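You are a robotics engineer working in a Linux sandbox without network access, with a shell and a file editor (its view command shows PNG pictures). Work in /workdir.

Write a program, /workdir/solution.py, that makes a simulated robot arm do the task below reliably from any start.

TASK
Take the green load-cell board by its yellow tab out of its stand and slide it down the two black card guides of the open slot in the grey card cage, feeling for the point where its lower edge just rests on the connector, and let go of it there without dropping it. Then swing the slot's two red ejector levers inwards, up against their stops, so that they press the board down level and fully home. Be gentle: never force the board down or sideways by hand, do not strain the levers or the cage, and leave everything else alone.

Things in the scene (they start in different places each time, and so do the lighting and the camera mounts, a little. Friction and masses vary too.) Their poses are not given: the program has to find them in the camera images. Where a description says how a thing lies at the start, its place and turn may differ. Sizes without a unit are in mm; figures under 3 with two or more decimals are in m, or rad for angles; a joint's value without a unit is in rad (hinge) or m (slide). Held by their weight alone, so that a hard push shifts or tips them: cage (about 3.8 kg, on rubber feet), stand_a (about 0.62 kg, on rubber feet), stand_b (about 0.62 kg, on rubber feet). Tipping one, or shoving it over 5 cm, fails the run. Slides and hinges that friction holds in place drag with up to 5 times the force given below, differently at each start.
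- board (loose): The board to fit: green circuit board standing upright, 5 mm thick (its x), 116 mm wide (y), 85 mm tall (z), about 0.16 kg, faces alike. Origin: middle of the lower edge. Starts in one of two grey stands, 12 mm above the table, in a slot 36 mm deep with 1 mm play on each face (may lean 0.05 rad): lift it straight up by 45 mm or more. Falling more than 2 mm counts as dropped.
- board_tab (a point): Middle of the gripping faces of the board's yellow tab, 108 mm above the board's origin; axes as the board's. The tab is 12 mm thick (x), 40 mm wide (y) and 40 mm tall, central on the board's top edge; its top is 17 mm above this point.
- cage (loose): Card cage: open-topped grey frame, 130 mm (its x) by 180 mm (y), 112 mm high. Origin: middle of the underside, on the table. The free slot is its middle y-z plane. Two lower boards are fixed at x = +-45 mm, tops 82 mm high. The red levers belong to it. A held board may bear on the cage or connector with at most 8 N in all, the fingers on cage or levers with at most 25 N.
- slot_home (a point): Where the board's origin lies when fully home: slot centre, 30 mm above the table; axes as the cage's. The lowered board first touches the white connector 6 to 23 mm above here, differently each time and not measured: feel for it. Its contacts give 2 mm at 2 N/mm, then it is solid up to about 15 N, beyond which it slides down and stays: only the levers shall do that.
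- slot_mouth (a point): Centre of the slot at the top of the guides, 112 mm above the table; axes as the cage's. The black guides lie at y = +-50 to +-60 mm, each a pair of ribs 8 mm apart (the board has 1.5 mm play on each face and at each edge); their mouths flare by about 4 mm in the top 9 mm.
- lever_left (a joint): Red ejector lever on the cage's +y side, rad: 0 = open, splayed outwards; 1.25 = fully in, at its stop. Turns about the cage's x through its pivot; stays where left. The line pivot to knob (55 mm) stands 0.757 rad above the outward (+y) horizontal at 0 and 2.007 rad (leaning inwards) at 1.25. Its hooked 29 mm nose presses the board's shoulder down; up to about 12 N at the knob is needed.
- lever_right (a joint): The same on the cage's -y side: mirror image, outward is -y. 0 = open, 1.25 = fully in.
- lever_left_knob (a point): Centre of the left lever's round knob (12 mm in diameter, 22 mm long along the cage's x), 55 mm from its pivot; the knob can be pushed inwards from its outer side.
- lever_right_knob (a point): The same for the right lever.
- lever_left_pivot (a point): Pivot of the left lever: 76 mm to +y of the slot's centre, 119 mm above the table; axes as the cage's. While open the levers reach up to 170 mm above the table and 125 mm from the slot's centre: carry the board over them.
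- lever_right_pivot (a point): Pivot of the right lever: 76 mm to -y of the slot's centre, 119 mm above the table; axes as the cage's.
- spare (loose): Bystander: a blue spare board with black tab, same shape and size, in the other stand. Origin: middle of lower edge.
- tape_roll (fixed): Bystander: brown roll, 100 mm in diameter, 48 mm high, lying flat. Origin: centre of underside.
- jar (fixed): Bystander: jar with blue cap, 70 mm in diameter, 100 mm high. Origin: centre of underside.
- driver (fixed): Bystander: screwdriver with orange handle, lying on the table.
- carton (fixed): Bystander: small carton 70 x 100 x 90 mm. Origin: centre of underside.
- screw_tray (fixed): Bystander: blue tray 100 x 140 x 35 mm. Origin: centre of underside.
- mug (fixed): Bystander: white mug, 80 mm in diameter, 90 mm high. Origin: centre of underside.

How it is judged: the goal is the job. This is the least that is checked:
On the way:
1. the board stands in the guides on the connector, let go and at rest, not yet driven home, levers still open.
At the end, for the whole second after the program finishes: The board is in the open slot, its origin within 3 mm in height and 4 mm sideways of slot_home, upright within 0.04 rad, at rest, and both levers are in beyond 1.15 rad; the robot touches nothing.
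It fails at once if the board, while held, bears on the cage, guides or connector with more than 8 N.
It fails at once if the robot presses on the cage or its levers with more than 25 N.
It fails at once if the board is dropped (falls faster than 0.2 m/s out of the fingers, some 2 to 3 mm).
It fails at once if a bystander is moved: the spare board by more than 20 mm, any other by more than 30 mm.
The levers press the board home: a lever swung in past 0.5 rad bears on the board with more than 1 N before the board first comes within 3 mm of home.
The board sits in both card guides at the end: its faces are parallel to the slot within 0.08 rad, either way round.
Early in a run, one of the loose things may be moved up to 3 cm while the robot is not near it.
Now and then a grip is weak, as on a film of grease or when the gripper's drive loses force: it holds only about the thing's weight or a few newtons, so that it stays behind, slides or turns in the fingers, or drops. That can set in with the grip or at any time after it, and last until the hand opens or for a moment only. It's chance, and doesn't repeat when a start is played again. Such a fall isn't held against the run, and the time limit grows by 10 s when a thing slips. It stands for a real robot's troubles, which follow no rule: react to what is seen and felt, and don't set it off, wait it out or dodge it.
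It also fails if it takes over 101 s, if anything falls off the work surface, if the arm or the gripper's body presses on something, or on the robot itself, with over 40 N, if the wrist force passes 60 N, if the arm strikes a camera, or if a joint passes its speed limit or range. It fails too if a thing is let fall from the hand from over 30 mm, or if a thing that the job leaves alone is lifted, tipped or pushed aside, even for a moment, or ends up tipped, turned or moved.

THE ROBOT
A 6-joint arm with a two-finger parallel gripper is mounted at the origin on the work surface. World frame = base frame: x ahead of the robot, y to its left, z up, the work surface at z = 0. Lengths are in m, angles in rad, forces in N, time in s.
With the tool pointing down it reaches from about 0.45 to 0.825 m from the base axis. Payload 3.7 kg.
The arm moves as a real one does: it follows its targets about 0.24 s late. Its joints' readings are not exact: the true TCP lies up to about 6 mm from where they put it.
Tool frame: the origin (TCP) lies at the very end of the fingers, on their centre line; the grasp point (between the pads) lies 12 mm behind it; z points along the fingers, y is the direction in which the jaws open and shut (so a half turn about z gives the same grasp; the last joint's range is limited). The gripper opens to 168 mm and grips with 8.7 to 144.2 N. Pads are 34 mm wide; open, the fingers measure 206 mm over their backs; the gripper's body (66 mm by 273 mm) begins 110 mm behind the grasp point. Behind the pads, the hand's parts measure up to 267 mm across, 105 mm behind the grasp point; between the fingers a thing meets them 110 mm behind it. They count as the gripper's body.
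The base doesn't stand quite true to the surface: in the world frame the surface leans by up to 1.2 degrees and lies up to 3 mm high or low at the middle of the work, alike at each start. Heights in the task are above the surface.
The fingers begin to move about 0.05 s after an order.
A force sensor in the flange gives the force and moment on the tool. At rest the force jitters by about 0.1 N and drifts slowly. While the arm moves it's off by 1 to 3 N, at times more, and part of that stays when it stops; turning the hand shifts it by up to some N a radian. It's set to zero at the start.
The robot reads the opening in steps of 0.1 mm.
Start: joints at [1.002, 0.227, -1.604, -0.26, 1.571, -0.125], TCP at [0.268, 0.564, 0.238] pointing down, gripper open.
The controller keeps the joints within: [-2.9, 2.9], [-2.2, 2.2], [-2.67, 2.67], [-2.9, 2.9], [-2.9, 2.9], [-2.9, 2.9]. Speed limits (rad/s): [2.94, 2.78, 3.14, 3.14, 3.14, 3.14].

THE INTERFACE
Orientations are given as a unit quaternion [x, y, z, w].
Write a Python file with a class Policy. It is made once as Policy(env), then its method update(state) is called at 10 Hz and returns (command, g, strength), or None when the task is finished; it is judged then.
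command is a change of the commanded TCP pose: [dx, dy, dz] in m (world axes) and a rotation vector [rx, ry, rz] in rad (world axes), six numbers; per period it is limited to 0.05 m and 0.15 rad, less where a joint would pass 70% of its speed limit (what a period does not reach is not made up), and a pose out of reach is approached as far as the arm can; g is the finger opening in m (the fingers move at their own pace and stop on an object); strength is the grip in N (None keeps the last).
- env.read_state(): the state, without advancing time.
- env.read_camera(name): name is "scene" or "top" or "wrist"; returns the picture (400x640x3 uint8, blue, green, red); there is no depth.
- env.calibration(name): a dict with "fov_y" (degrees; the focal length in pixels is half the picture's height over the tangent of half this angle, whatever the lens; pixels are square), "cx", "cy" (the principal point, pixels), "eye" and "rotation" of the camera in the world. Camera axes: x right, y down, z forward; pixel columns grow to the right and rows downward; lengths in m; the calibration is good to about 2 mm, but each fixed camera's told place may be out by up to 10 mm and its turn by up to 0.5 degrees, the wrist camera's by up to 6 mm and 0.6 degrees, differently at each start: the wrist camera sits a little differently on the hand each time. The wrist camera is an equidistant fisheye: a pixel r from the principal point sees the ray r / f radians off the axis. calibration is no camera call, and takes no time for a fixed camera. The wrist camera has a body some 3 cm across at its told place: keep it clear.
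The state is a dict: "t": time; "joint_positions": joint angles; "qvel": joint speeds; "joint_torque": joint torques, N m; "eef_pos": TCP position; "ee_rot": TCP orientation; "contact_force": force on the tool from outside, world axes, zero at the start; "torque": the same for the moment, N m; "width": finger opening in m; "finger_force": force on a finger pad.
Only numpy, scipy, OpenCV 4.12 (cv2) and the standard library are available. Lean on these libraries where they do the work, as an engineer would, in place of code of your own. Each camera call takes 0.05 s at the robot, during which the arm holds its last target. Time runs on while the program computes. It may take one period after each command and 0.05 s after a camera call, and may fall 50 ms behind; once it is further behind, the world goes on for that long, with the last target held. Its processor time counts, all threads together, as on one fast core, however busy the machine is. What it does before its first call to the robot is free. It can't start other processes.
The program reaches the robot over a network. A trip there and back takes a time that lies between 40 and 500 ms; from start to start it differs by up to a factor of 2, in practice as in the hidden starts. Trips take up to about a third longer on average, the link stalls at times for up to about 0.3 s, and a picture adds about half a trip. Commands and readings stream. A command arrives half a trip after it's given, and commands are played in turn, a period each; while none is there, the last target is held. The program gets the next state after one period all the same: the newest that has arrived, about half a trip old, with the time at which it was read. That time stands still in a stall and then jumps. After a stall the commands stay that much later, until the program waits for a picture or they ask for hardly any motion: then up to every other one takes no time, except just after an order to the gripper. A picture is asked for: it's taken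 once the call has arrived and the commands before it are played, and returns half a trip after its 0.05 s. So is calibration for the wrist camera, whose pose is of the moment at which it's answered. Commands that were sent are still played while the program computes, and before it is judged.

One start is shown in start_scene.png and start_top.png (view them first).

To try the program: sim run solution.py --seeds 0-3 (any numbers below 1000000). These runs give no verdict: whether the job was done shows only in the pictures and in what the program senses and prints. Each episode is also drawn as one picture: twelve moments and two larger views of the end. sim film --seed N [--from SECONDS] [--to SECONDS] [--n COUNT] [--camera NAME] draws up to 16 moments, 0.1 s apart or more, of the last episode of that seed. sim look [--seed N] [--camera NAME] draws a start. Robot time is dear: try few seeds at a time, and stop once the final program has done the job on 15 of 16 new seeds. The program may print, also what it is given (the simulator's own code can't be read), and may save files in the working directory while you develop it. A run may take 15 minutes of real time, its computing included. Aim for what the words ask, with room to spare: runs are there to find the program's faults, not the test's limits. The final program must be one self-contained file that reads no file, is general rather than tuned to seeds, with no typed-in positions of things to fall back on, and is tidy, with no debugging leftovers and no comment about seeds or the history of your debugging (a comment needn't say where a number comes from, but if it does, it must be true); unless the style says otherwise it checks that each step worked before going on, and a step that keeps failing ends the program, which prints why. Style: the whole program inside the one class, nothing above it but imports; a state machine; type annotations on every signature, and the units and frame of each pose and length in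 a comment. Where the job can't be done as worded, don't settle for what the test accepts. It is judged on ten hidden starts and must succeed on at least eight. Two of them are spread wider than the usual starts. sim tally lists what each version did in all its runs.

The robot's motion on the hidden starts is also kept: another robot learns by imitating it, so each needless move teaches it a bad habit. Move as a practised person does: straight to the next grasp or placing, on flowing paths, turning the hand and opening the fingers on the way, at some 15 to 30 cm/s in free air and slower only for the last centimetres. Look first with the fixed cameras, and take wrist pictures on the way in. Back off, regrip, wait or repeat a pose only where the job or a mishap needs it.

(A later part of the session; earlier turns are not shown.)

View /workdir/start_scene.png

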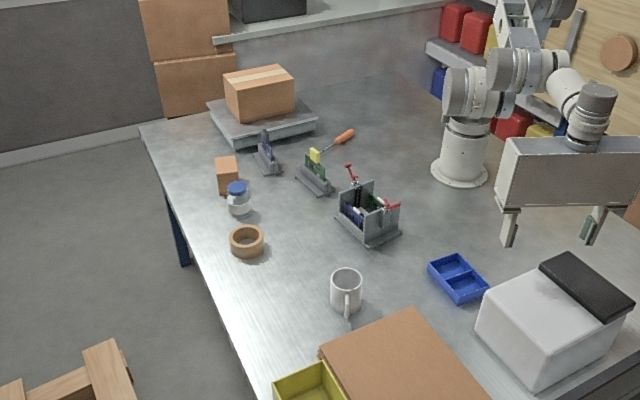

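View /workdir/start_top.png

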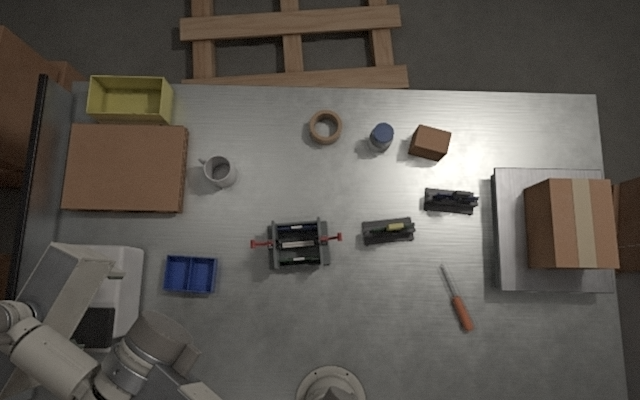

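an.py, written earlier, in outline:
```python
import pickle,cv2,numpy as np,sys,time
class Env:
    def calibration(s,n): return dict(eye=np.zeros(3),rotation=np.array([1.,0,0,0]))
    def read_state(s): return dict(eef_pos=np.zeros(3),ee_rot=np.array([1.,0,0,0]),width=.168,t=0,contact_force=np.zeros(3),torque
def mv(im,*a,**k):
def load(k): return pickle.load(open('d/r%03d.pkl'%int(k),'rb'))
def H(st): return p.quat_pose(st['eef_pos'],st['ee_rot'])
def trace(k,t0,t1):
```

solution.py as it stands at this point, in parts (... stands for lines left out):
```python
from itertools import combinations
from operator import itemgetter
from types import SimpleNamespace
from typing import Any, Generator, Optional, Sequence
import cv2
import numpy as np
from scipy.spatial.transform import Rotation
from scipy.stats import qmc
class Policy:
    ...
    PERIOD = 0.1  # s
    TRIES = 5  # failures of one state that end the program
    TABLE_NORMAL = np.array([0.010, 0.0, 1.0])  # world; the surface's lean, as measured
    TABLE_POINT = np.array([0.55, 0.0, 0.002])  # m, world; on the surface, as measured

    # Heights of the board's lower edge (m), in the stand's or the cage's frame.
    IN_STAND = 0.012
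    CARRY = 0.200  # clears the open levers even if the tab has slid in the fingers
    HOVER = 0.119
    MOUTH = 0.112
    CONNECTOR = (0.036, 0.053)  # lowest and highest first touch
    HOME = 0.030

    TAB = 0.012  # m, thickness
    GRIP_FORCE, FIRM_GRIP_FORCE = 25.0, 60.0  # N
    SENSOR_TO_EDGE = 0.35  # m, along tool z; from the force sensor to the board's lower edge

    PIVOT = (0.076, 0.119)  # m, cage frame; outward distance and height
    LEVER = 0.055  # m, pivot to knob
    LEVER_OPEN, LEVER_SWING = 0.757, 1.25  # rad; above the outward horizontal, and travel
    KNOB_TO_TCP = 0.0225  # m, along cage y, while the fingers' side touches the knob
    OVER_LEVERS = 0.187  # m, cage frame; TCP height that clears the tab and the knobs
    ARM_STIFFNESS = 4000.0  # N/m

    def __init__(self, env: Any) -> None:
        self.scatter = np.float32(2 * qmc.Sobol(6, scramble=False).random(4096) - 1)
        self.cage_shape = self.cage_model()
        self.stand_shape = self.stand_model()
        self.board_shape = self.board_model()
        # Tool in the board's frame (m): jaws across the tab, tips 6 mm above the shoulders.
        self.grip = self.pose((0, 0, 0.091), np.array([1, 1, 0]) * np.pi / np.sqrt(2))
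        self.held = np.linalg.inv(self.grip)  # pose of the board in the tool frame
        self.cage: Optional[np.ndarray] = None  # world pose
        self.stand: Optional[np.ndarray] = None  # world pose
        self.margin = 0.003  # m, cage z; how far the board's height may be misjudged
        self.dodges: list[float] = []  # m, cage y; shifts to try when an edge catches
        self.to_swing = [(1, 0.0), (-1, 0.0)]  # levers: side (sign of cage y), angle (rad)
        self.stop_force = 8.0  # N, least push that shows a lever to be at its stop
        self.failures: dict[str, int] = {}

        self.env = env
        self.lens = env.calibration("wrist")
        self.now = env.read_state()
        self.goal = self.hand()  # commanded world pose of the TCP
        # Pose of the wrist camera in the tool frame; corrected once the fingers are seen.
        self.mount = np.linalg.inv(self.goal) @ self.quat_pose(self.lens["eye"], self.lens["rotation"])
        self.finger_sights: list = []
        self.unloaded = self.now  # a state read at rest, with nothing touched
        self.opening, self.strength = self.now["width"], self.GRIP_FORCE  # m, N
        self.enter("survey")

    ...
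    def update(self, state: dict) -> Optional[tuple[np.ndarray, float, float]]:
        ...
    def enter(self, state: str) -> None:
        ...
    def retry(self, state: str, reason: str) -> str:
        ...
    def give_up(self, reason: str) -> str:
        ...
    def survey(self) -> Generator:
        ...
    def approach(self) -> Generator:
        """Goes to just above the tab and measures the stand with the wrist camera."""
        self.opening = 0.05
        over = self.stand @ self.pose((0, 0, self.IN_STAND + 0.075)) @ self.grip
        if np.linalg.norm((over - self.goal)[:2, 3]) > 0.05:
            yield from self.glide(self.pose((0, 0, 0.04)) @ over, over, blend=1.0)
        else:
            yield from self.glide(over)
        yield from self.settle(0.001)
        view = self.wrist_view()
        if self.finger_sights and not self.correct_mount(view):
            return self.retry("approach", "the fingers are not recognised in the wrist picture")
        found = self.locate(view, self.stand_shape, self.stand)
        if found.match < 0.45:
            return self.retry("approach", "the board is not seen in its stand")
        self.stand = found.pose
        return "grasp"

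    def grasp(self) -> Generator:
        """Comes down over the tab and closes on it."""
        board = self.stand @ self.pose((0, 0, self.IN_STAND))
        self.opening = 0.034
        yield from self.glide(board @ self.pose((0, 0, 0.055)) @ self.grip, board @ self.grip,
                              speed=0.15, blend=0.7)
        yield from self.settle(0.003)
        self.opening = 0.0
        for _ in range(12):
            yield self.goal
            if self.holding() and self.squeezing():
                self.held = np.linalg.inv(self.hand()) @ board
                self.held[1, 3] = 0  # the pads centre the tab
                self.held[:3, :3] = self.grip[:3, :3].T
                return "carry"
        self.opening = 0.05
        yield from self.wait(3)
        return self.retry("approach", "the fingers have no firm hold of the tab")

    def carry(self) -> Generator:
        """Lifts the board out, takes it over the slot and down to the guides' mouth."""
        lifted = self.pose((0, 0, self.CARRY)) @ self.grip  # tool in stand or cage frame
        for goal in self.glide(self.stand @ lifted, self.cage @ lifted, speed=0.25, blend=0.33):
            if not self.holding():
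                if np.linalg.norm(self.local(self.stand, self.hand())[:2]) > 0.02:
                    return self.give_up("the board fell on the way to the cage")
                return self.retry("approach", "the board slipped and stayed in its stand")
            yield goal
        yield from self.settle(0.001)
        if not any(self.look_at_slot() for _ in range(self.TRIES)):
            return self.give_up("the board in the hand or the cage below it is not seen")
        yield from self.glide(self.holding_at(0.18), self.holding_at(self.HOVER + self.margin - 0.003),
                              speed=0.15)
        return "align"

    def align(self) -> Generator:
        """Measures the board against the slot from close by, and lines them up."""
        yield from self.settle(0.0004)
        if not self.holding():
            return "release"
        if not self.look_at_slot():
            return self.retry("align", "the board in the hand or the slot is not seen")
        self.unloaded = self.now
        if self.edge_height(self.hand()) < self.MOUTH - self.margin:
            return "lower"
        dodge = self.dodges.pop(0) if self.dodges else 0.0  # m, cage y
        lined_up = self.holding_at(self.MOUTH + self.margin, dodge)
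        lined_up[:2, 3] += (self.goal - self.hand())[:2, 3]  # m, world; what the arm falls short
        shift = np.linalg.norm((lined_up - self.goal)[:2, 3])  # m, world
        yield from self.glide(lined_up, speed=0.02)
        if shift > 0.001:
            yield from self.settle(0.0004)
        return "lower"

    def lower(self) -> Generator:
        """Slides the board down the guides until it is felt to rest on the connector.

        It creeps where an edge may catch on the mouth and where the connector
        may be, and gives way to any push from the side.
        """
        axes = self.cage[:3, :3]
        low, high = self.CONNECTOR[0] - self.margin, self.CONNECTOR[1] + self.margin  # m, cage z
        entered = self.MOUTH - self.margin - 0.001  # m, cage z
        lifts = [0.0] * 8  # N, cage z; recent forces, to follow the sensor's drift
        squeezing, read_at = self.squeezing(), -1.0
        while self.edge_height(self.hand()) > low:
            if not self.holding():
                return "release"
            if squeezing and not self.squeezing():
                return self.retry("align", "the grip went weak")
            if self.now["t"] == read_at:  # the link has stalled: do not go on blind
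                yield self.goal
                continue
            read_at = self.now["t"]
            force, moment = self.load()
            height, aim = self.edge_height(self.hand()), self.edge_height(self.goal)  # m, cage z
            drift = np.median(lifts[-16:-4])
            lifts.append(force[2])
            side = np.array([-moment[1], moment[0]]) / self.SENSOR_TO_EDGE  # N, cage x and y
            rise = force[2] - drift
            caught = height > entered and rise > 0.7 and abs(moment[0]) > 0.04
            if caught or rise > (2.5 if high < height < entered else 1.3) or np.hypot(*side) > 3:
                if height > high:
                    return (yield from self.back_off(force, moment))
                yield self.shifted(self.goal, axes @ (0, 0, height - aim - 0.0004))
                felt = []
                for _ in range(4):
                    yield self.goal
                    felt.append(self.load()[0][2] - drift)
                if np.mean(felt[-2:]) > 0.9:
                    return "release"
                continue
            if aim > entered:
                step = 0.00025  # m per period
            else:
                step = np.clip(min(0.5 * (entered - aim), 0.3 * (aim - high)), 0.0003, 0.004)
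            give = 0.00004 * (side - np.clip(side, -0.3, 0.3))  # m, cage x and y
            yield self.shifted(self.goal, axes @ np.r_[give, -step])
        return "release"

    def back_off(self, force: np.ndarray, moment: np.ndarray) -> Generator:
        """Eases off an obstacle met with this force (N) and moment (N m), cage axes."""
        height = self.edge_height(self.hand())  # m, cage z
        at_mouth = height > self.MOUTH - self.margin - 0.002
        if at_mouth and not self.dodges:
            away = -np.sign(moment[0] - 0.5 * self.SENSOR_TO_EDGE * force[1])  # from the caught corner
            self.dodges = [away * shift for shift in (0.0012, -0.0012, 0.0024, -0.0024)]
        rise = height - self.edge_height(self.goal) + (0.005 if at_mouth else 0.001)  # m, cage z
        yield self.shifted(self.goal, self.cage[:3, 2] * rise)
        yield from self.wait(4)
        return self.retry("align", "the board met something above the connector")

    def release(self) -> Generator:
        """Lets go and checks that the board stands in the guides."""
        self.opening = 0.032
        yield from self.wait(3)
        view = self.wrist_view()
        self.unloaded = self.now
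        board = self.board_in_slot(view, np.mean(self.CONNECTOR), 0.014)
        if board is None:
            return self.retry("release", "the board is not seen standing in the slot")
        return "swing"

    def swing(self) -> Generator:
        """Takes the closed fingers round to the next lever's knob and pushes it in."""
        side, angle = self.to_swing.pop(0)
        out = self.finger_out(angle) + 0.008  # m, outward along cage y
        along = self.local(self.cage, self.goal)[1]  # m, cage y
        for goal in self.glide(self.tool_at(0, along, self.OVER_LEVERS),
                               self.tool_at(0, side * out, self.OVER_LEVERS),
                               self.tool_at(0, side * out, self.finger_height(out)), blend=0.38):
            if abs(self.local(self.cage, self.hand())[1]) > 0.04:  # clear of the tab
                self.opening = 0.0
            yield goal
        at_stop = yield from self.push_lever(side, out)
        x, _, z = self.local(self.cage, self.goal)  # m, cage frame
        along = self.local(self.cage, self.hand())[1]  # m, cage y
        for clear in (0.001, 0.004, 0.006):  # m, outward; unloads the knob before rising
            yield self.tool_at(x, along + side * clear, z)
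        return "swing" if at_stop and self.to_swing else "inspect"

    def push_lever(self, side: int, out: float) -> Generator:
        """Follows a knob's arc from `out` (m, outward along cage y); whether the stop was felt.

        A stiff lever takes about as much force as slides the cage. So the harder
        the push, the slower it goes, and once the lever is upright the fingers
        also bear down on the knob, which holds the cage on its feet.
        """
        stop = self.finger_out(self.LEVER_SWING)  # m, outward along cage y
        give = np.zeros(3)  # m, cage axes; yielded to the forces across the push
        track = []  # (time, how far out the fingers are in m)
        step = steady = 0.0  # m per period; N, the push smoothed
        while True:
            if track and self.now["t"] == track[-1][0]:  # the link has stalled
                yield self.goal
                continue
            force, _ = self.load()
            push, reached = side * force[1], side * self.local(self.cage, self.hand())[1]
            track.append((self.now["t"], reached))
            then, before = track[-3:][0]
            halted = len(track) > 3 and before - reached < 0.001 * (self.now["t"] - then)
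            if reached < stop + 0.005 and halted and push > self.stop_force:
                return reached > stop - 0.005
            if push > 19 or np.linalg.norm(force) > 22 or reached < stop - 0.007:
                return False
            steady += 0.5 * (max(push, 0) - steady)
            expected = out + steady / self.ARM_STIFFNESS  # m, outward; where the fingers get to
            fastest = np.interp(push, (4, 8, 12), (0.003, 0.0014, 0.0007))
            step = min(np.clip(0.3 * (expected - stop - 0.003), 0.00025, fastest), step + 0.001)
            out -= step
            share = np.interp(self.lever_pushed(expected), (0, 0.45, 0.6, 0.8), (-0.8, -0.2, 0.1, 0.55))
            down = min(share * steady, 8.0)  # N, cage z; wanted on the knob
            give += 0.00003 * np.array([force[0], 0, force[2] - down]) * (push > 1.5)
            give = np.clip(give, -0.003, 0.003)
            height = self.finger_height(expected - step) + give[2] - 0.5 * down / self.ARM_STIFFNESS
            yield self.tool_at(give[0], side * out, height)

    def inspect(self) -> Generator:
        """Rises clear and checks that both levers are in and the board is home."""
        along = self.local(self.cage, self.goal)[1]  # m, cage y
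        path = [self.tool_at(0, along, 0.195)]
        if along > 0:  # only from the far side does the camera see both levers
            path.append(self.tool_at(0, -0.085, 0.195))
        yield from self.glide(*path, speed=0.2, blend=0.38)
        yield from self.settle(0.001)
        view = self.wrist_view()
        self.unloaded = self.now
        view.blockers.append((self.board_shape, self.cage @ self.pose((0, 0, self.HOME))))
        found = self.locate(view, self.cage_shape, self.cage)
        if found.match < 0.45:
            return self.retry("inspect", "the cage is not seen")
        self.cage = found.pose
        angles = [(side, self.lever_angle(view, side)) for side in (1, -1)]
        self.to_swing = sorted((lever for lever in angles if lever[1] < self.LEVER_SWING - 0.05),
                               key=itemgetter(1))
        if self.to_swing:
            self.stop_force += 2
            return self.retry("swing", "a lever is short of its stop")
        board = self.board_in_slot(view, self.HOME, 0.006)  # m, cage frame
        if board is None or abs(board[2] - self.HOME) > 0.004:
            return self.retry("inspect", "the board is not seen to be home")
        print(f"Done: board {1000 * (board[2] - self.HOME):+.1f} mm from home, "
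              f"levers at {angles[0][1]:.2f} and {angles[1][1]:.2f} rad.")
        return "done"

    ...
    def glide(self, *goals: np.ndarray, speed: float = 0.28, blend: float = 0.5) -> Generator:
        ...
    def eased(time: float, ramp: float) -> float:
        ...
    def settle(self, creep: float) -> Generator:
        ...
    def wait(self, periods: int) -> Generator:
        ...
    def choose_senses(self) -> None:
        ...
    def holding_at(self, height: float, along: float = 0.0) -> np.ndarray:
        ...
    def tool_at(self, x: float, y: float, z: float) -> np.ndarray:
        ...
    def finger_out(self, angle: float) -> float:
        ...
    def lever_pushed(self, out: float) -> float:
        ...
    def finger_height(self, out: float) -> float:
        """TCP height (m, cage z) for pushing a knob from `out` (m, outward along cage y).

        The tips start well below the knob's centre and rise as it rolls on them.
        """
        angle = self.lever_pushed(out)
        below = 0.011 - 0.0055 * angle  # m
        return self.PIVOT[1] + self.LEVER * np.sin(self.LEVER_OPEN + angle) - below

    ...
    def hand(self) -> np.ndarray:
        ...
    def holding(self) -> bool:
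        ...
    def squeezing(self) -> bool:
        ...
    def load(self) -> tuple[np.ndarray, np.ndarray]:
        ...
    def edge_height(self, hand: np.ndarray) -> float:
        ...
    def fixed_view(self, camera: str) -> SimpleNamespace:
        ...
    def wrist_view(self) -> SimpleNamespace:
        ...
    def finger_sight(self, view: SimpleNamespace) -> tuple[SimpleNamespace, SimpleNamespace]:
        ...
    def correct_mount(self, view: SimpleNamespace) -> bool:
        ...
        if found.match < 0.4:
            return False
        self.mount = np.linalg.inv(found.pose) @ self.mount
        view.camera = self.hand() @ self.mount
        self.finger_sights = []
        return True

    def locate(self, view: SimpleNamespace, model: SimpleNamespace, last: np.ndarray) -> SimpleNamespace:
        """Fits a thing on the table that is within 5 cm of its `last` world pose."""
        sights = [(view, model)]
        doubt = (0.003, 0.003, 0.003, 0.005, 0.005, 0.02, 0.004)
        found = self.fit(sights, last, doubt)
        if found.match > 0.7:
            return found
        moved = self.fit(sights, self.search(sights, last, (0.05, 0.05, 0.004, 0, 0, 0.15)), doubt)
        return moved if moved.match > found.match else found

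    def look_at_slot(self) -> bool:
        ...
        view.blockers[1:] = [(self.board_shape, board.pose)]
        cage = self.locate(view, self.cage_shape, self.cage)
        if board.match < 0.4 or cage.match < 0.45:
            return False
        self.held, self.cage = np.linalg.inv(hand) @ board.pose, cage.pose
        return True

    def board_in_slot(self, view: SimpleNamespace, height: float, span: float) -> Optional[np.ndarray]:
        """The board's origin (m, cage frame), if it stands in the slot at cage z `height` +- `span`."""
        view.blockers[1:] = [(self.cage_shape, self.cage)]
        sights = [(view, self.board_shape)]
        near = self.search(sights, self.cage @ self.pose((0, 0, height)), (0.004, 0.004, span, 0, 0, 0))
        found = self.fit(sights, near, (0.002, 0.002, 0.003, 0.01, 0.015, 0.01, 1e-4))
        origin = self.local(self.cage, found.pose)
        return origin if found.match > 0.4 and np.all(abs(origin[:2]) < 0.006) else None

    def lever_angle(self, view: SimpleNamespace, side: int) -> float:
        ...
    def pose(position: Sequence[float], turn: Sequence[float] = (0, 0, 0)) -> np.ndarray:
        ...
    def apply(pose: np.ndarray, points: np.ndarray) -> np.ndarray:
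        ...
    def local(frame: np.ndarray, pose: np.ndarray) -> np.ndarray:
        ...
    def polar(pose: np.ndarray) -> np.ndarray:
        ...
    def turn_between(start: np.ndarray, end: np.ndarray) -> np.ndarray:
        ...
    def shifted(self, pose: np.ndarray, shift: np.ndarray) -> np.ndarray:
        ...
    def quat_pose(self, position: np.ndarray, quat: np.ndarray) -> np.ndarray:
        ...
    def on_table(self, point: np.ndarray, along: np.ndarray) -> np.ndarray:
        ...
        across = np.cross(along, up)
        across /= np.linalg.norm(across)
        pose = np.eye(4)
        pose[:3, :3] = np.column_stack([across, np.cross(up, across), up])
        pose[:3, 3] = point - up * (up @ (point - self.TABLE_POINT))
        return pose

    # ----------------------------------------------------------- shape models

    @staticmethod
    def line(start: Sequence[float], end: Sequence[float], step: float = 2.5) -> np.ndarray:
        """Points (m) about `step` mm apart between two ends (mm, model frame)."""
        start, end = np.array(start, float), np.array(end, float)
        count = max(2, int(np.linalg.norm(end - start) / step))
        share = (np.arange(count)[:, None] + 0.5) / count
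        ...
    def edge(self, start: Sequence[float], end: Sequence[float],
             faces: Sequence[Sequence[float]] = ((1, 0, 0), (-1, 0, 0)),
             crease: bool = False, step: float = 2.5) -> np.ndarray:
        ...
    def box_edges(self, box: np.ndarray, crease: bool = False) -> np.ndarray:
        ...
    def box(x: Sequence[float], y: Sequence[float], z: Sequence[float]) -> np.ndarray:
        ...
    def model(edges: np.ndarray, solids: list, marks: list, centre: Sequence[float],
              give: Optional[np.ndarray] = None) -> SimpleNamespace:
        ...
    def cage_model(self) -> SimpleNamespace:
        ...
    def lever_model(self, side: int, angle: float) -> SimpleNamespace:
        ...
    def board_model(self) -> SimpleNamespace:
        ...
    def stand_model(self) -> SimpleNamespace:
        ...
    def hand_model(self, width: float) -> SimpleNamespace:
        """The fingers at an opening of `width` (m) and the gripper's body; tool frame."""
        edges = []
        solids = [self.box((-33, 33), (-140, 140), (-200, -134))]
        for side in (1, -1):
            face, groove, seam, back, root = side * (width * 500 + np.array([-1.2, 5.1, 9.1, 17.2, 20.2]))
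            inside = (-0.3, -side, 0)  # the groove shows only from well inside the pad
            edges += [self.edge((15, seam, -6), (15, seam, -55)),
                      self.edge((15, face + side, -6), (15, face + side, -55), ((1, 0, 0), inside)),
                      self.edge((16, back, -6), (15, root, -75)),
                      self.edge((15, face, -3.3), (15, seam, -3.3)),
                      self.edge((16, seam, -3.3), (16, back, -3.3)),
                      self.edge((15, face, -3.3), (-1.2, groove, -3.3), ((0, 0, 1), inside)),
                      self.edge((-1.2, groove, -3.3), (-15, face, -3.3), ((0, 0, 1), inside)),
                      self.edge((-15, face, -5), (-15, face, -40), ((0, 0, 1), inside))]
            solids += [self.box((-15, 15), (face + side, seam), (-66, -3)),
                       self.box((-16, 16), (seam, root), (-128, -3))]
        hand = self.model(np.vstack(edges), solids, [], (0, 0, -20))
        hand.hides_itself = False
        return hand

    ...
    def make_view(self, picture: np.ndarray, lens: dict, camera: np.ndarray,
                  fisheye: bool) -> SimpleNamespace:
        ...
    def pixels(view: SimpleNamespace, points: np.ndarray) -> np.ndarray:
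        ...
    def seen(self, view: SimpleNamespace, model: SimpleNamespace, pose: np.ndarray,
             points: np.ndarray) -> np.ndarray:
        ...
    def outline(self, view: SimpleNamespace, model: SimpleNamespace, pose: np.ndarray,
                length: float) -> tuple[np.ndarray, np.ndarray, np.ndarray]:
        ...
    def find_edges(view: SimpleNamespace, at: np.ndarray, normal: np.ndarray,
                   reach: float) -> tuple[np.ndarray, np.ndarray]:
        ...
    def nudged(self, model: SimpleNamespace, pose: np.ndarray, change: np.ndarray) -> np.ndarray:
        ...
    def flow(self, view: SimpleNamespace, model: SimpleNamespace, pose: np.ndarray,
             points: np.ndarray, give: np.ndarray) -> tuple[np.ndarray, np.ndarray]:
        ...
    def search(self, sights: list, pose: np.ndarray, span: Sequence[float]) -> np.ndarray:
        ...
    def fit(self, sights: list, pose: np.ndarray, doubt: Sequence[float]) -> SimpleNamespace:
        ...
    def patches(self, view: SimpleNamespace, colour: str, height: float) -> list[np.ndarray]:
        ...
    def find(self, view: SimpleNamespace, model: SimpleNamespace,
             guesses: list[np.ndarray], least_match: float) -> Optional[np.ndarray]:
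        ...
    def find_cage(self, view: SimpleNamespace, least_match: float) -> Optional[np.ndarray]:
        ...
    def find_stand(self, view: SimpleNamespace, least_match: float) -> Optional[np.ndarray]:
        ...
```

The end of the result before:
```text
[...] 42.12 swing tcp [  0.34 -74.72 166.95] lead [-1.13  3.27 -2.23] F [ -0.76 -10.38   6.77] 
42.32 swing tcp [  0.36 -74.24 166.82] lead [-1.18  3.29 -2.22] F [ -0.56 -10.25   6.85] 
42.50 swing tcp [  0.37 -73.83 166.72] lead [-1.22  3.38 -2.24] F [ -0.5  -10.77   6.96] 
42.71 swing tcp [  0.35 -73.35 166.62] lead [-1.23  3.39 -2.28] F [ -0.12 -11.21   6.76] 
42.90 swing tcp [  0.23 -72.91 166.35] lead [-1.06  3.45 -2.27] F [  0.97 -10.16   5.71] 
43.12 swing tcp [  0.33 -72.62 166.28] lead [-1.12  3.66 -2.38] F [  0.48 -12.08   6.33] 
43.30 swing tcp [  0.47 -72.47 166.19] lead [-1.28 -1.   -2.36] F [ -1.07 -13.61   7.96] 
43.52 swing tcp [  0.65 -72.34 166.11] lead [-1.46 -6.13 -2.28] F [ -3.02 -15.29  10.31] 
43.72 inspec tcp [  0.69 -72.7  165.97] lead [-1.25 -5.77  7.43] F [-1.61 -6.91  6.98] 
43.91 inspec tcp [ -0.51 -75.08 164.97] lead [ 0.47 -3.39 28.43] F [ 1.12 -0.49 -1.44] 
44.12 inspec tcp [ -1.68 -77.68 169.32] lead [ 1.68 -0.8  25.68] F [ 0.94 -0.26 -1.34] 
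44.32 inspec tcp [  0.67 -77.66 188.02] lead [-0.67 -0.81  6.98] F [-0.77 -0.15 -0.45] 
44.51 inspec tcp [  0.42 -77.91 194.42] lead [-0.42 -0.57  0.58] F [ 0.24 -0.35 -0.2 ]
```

```bash
cd /workdir && cp solution.py sol_v7.py && python3 - <<'E'
s=open('solution.py').read()
def rep(a,b,n=1):
    global s
    assert s.count(a)==n,(a,s.count(a));s=s.replace(a,b)
def between(a,b,new):
    global s
    i=s.index(a);j=s.index(b,i);s=s[:i]+new+s[j:]
rep('''        self.held = np.linalg.inv(self.grip)  # pose of the board in the tool frame
''','''        # Poses of the board in the tool frame: as it was gripped, and as last measured.
        self.gripped = self.held = np.linalg.inv(self.grip)
''')
rep('''        found = self.locate(view, self.stand_shape, self.stand)
        if found.match < 0.45:
            return self.retry("approach", "the board is not seen in its stand")
        self.stand = found.pose
''','''        found = self.locate(view, self.stand_shape, self.stand, tilt=0.007)
        if found.match < 0.45:
            return self.retry("approach", "the board is not seen in its stand")
        # The stand is level, so any tilt seen in it is the camera's own.
        tilt = self.turn_between(found.pose, self.levelled(found.pose, 0.0)) @ self.hand()[:3, :3]
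        correction = self.pose((0, 0, 0), tilt)  # tool frame
        self.mount = correction @ self.mount
        self.stand = self.hand() @ correction @ np.linalg.inv(self.hand()) @ found.pose
''')
rep('''                self.held[:3, :3] = self.grip[:3, :3].T
''','''                self.held[:3, :3] = self.grip[:3, :3].T
                self.gripped = self.held
''')
between('    def locate(self','    def board_in_slot','''    def locate(self, view: SimpleNamespace, model: SimpleNamespace, last: np.ndarray,
               tilt: float = 0.003) -> SimpleNamespace:
        """Fits a thing on the table that is within 5 cm of its `last` world pose.

        It may seem to lean by about `tilt` (rad).
        """
        sights = [(view, model)]
        doubt = (0.003, 0.003, 0.003, tilt, 0.003, 0.02, 0.004)
        found = self.fit(sights, last, doubt)
        if found.match > 0.75:
            return found
        near = self.search(sights, last, (0.05, 0.05, 0.004, 0, 0, 0.15))
        moved = self.fit(sights, near, doubt)
        return moved if moved.match > found.match else found

    def look_at_slot(self) -> bool:
        """Measures the board in the hand and the cage below it; whether both are seen."""
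        view = self.wrist_view()
        hand = self.hand()
        if self.edge_height(hand) < self.MOUTH:
            view.blockers.append((self.cage_shape, self.cage))
        board = self.board_in_hand(view, hand @ self.gripped)
        view.blockers[1:] = [(self.board_shape, board.pose)]
        cage = self.locate(view, self.cage_shape, self.cage)
        if board.match < 0.4 or cage.match < 0.45:
            return False
        self.held = np.linalg.inv(hand) @ board.pose
        self.cage = self.levelled(cage.pose, self.MOUTH)
        if np.linalg.norm(self.local(self.gripped, self.held)) > 0.007:
            print("The board has slid in the fingers; allowing for it.")
            self.gripped, self.margin, self.strength = self.held, 0.005, self.FIRM_GRIP_FORCE
        return True

    def board_in_hand(self, view: SimpleNamespace, last: np.ndarray) -> SimpleNamespace:
        """Fits the held board, which may have slid or turned from its `last` world pose."""
        sights = [(view, self.board_shape)]
        doubt = (0.0004, 0.002, 0.003, 0.003, 0.003, 0.003, 1e-4)
        found = self.fit(sights, self.search(sights, last, (0.0003, 0.003, 0.005, 0, 0, 0)), doubt)
        if found.match > 0.75:
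            return found
        sunk = last @ self.pose((0, 0, -0.014))
        near = self.search(sights, sunk, (0.0003, 0.005, 0.018, 0.2, 0, 0))
        slid = self.fit(sights, near, (0.0004, 0.002, 0.003, 0.03, 0.003, 0.003, 1e-4))
        far = np.linalg.norm(self.local(found.pose, slid.pose)) > 0.004
        return slid if far and slid.match > found.match + 0.1 else found

''')
rep('''    # ----------------------------------------------------------- shape models
''','''    def levelled(self, pose: np.ndarray, height: float) -> np.ndarray:
        """A world pose set upright on the surface's normal, about a point `height` (m) up its z."""
        upright = self.on_table(pose[:3, 3], pose[:3, 1])
        upright[:3, 3] = pose[:3, 3] + height * (pose - upright)[:3, 2]
        return upright

    # ----------------------------------------------------------- shape models
''')
rep('''        self.cage = found.pose
        angles = [(side, self.lever_angle(view, side)) for side in (1, -1)]
''','''        self.cage = self.levelled(found.pose, self.MOUTH)
        angles = [(side, self.lever_angle(view, side)) for side in (1, -1)]
''')
between('''            inside = (-0.3, -side, 0)''','''        hand = self.model(''','''            inside = (-0.3, -side, 0)  # the groove shows only from well inside the pad
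            edges += [self.edge((16.2, seam, -6), (16.2, seam, -55)),
                      self.edge((16.2, face + side, -6), (16.2, face + side, -55), ((1, 0, 0), inside)),
                      self.edge((17.2, back, -6), (16.2, root, -75)),
                      self.edge((16.2, face, -3.3), (16.2, seam, -3.3)),
                      self.edge((17.2, seam, -3.3), (17.2, back, -3.3)),
                      self.edge((16.2, face, -3.3), (0, groove, -3.3), ((0, 0, 1), inside)),
                      self.edge((0, groove, -3.3), (-13.8, face, -3.3), ((0, 0, 1), inside)),
                      self.edge((-13.8, face, -5), (-13.8, face, -40), ((0, 0, 1), inside))]
            solids += [self.box((-14, 16), (face + side, seam), (-66, -3)),
                       self.box((-15, 17), (seam, root), (-128, -3))]
''')
rep("self.box((-33, 33), (-140, 140), (-200, -134))","self.box((-33, 33), (-140, 140), (-200, -132))")
# lower
between('    def lower(self)','    def release(self)','''    def lower(self) -> Generator:
        """Slides the board down the guides until it is felt to rest on the connector.

        It creeps where an edge may catch on the mouth and where the connector
        may be, and gives way to any push from the side.
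        """
        axes = self.cage[:3, :3]
        low, high = self.CONNECTOR[0] - self.margin, self.CONNECTOR[1] + self.margin  # m, cage z
        entered = self.MOUTH - self.margin  # m, cage z
        recent = [np.zeros(2)] * 8  # lift (N) and in-plane moment (N m), to follow their drift
        squeezing, read_at = self.squeezing(), -1.0
        while self.edge_height(self.hand()) > low:
            if not self.holding():
                return "release"
            if squeezing and not self.squeezing():
                return self.retry("align", "the grip went weak")
            if self.now["t"] == read_at:  # the link has stalled: do not go on blind
                yield self.goal
                continue
            read_at = self.now["t"]
            force, moment = self.load()
            height, aim = self.edge_height(self.hand()), self.edge_height(self.goal)  # m, cage z
            drift = np.median(recent[-16:-4], axis=0)
            recent.append(np.array([force[2], moment[0]]))
            lift, tipping = recent[-1] - drift
            side = np.array([-moment[1], moment[0]]) / self.SENSOR_TO_EDGE  # N, cage x and y
            caught = height > entered and lift > 0.7 and abs(tipping) > 0.04
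            if caught or lift > (2.5 if high < height < self.THROAT else 1.3):
                if not (yield from self.rests(height, drift[0])):
                    continue
                if height < high:
                    return "release"
                return (yield from self.back_off(height))
            if aim > entered:
                step = 0.00025  # m per period
            else:
                step = np.clip(min(0.5 * (self.THROAT - aim), 0.3 * (aim - high)), 0.0003, 0.004)
                step = max(step, 0.0005 * (aim > high + 0.002))
            step *= np.clip(2.5 - np.hypot(*side), 0, 1)
            give = 0.0001 * (side - np.clip(side, -0.5, 0.5))  # m, cage x and y
            yield self.shifted(self.goal, axes @ np.r_[give, -step])
        return "release"

    def rests(self, height: float, drift: float) -> Generator:
        """Stops the board's edge at `height` (m, cage z); whether something then bears it.

        `drift` (N, cage z) is what the force sensor reads without contact.
        """
        overshoot = height - self.edge_height(self.goal)  # m, cage z
        yield self.shifted(self.goal, self.cage[:3, 2] * (overshoot - 0.0004))
        felt = []
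        for _ in range(4):
            yield self.goal
            felt.append(self.load()[0][2] - drift)
        return np.mean(felt[-2:]) > 0.9

    def back_off(self, height: float) -> Generator:
        """Eases off something that the board's edge has met at `height` (m, cage z)."""
        force, moment = self.load()
        rise = 0.001  # m, cage z
        if height > self.THROAT - self.margin:
            rise = self.HOVER + self.margin - height
            if not self.dodges:
                away = -np.sign(moment[0] - self.SENSOR_TO_EDGE * force[1])  # from the caught corner
                self.dodges = [away * shift for shift in (0.002, -0.002, 0.004, -0.004)]
        yield from self.glide(self.shifted(self.goal, self.cage[:3, 2] * rise))
        return self.retry("align", "the board met something above the connector")

''')
rep('''    HOVER = 0.119
    MOUTH = 0.112
''','''    HOVER = 0.116
    MOUTH = 0.112
    THROAT = 0.103  # where the guides' flare ends
''')
rep("self.HOVER + self.margin - 0.003","self.HOVER + self.margin")
rep('''        if shift > 0.001:
            yield from self.settle(0.0004)
''','''        if shift > 0.001:
            yield from self.settle(0.0004)
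            self.unloaded = self.now
''')
rep("KNOB_TO_TCP = 0.0225","KNOB_TO_TCP = 0.022")
rep("below = 0.011 - 0.0055 * angle","below = 0.0126 - 0.0072 * angle")
rep("(0, 0.45, 0.6, 0.8)","(0, 0.48, 0.63, 0.83)")
rep("give += 0.00003 *","give += 0.000018 *")
rep("np.clip(0.3 * (expected - stop - 0.003), 0.00025, fastest)","np.clip(0.3 * (expected - stop - 0.0015), 0.0002, fastest)")
rep('''        along = self.local(self.cage, self.hand())[1]  # m, cage y
        for clear in (0.001, 0.004, 0.006):  # m, outward; unloads the knob before rising
            yield self.tool_at(x, along + side * clear, z)
''','''        along = self.local(self.cage, self.hand())[1]  # m, cage y
        for clear in (0.001, 0.004, 0.006):  # m, outward; unloads the knob before rising
            yield self.tool_at(x, along + side * clear, z)
        if at_stop:  # the stop tells where the cage is along its y
            self.cage = self.cage @ self.pose((0, along - side * self.finger_out(self.LEVER_SWING), 0))
''')
open('solution.py','w').write(s)
E
cat > z3.py <<'E'
from an import *
ims=[]
for k in (3,4,5,6):
    P,L,F=load(k)
    class E:
        def read_camera(s,n): return cur['im']
        def read_state(s): return cur['st']
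    p.env=E();p.lens=P[2]['c'];p.mount=P[1]['mount'];p.stand=P[2]['stand'];p.state='x'
    cur=P[1];p.finger_sights=[p.finger_sight(p.wrist_view())]
    cur=P[2];p.now=cur['st'];p.goal=p.hand()
    t=time.process_time();m0=p.mount
    for g in p.approach(): pass
    print(k,'t %.2f'%(time.process_time()-t),'mount',(p.mount-m0)[:3,3]*1e3,p.turn_between(m0,p.mount)*1e3,'stand',p.stand[:3,3]*1e3,p.stand[:3,2]*1e3)
    g=[l for l in L if l['state']=='carry'][0]
    held=np.linalg.inv(H(g['st']))@p.stand@p.pose((0,0,.012))
    r=p.turn_between(p.grip.T,held)
    tab=p.apply(held,np.array([0,0,.108]));tab[1]=0
    held[:3,:3]=p.pose((0,0,0),(0,r[1],0))[:3,:3]@p.grip[:3,:3].T;held[:3,3]=tab-held[:3,:3]@[0,0,.108]
    p.held=p.gripped=held;p.cage=P[3]['cage'];lo=[l for l in L if l['state']=='lower'][8]
    for i in (3,4):
        cur=P[i];t=time.process_time();ok=p.look_at_slot();d=np.linalg.inv(held)@p.held
        print('   ',ok,'t %.2f'%(time.process_time()-t),'d',d[:3,3]*1e3,p.turn_of(d)*1e3,'cage',p.cage[:3,3]*1e3,'edge',p.local(p.cage,H(lo['st'])@p.held)*1e3)
E
python3 z3.py
```

```text
3 t 1.30 mount [ 0.01 -1.97 -0.21] [-3.96 17.21  1.68] stand [ 489.15 -100.5    -0.24] [ 10.    -0.   999.95]
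    True t 1.71 d [-0.06 -1.02  0.08] [-0.1  -0.31  0.13] cage [492.1  207.4    0.94] edge [  0.2   -0.42 117.34]
    True t 1.19 d [-0.17 -1.11 -0.15] [ 0.02 -0.63  0.04] cage [492.15 206.93   2.67] edge [ -0.09  -0.06 115.37]
4 t 1.52 mount [ 2.42 -1.21 -2.23] [ 0.98  9.89 -4.54] stand [ 482.5  -312.91    1.68] [ 10.    -0.   999.95]
    True t 1.35 d [ 0.19 -0.26 -3.31] [ 4.02 -1.37  0.03] cage [527.93 241.12   2.02] edge [ -0.27  -1.52 112.87]
    True t 1.11 d [ 0.37 -1.32 -6.24] [ 1.2  -1.09  0.33] cage [527.67 240.73   1.61] edge [  0.1   -2.13 110.35]
5 t 1.54 mount [-2.83  0.07  0.66] [-1.73 13.5   3.33] stand [ 570.97 -252.5    -4.84] [ 10.     0.   999.95]
    True t 1.64 d [-0.12  1.81  4.14] [1.96 0.95 0.5 ] cage [574.55  70.8    1.23] edge [  0.88  -2.6  119.05]
    True t 0.69 d [-0.1   1.72  4.04] [1.7  0.84 0.63] cage [575.08  70.7    2.76] edge [  0.39  -2.58 117.42]
6 t 0.88 mount [-4.38  0.72 -6.78] [-1.23 17.59  9.22] stand [ 612.54 -133.82    0.12] [ 10.    -0.   999.95]
    True t 0.73 d [-0.04  0.29  5.99] [ 0.56  0.28 -1.32] cage [564.19 112.33   1.98] edge [  0.05  -0.1  120.  ]
    True t 0.43 d [-0.29  0.4   5.5 ] [ 1.01 -0.25 -0.41] cage [564.26 111.69   1.33] edge [ -0.45   0.61 120.17]
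```

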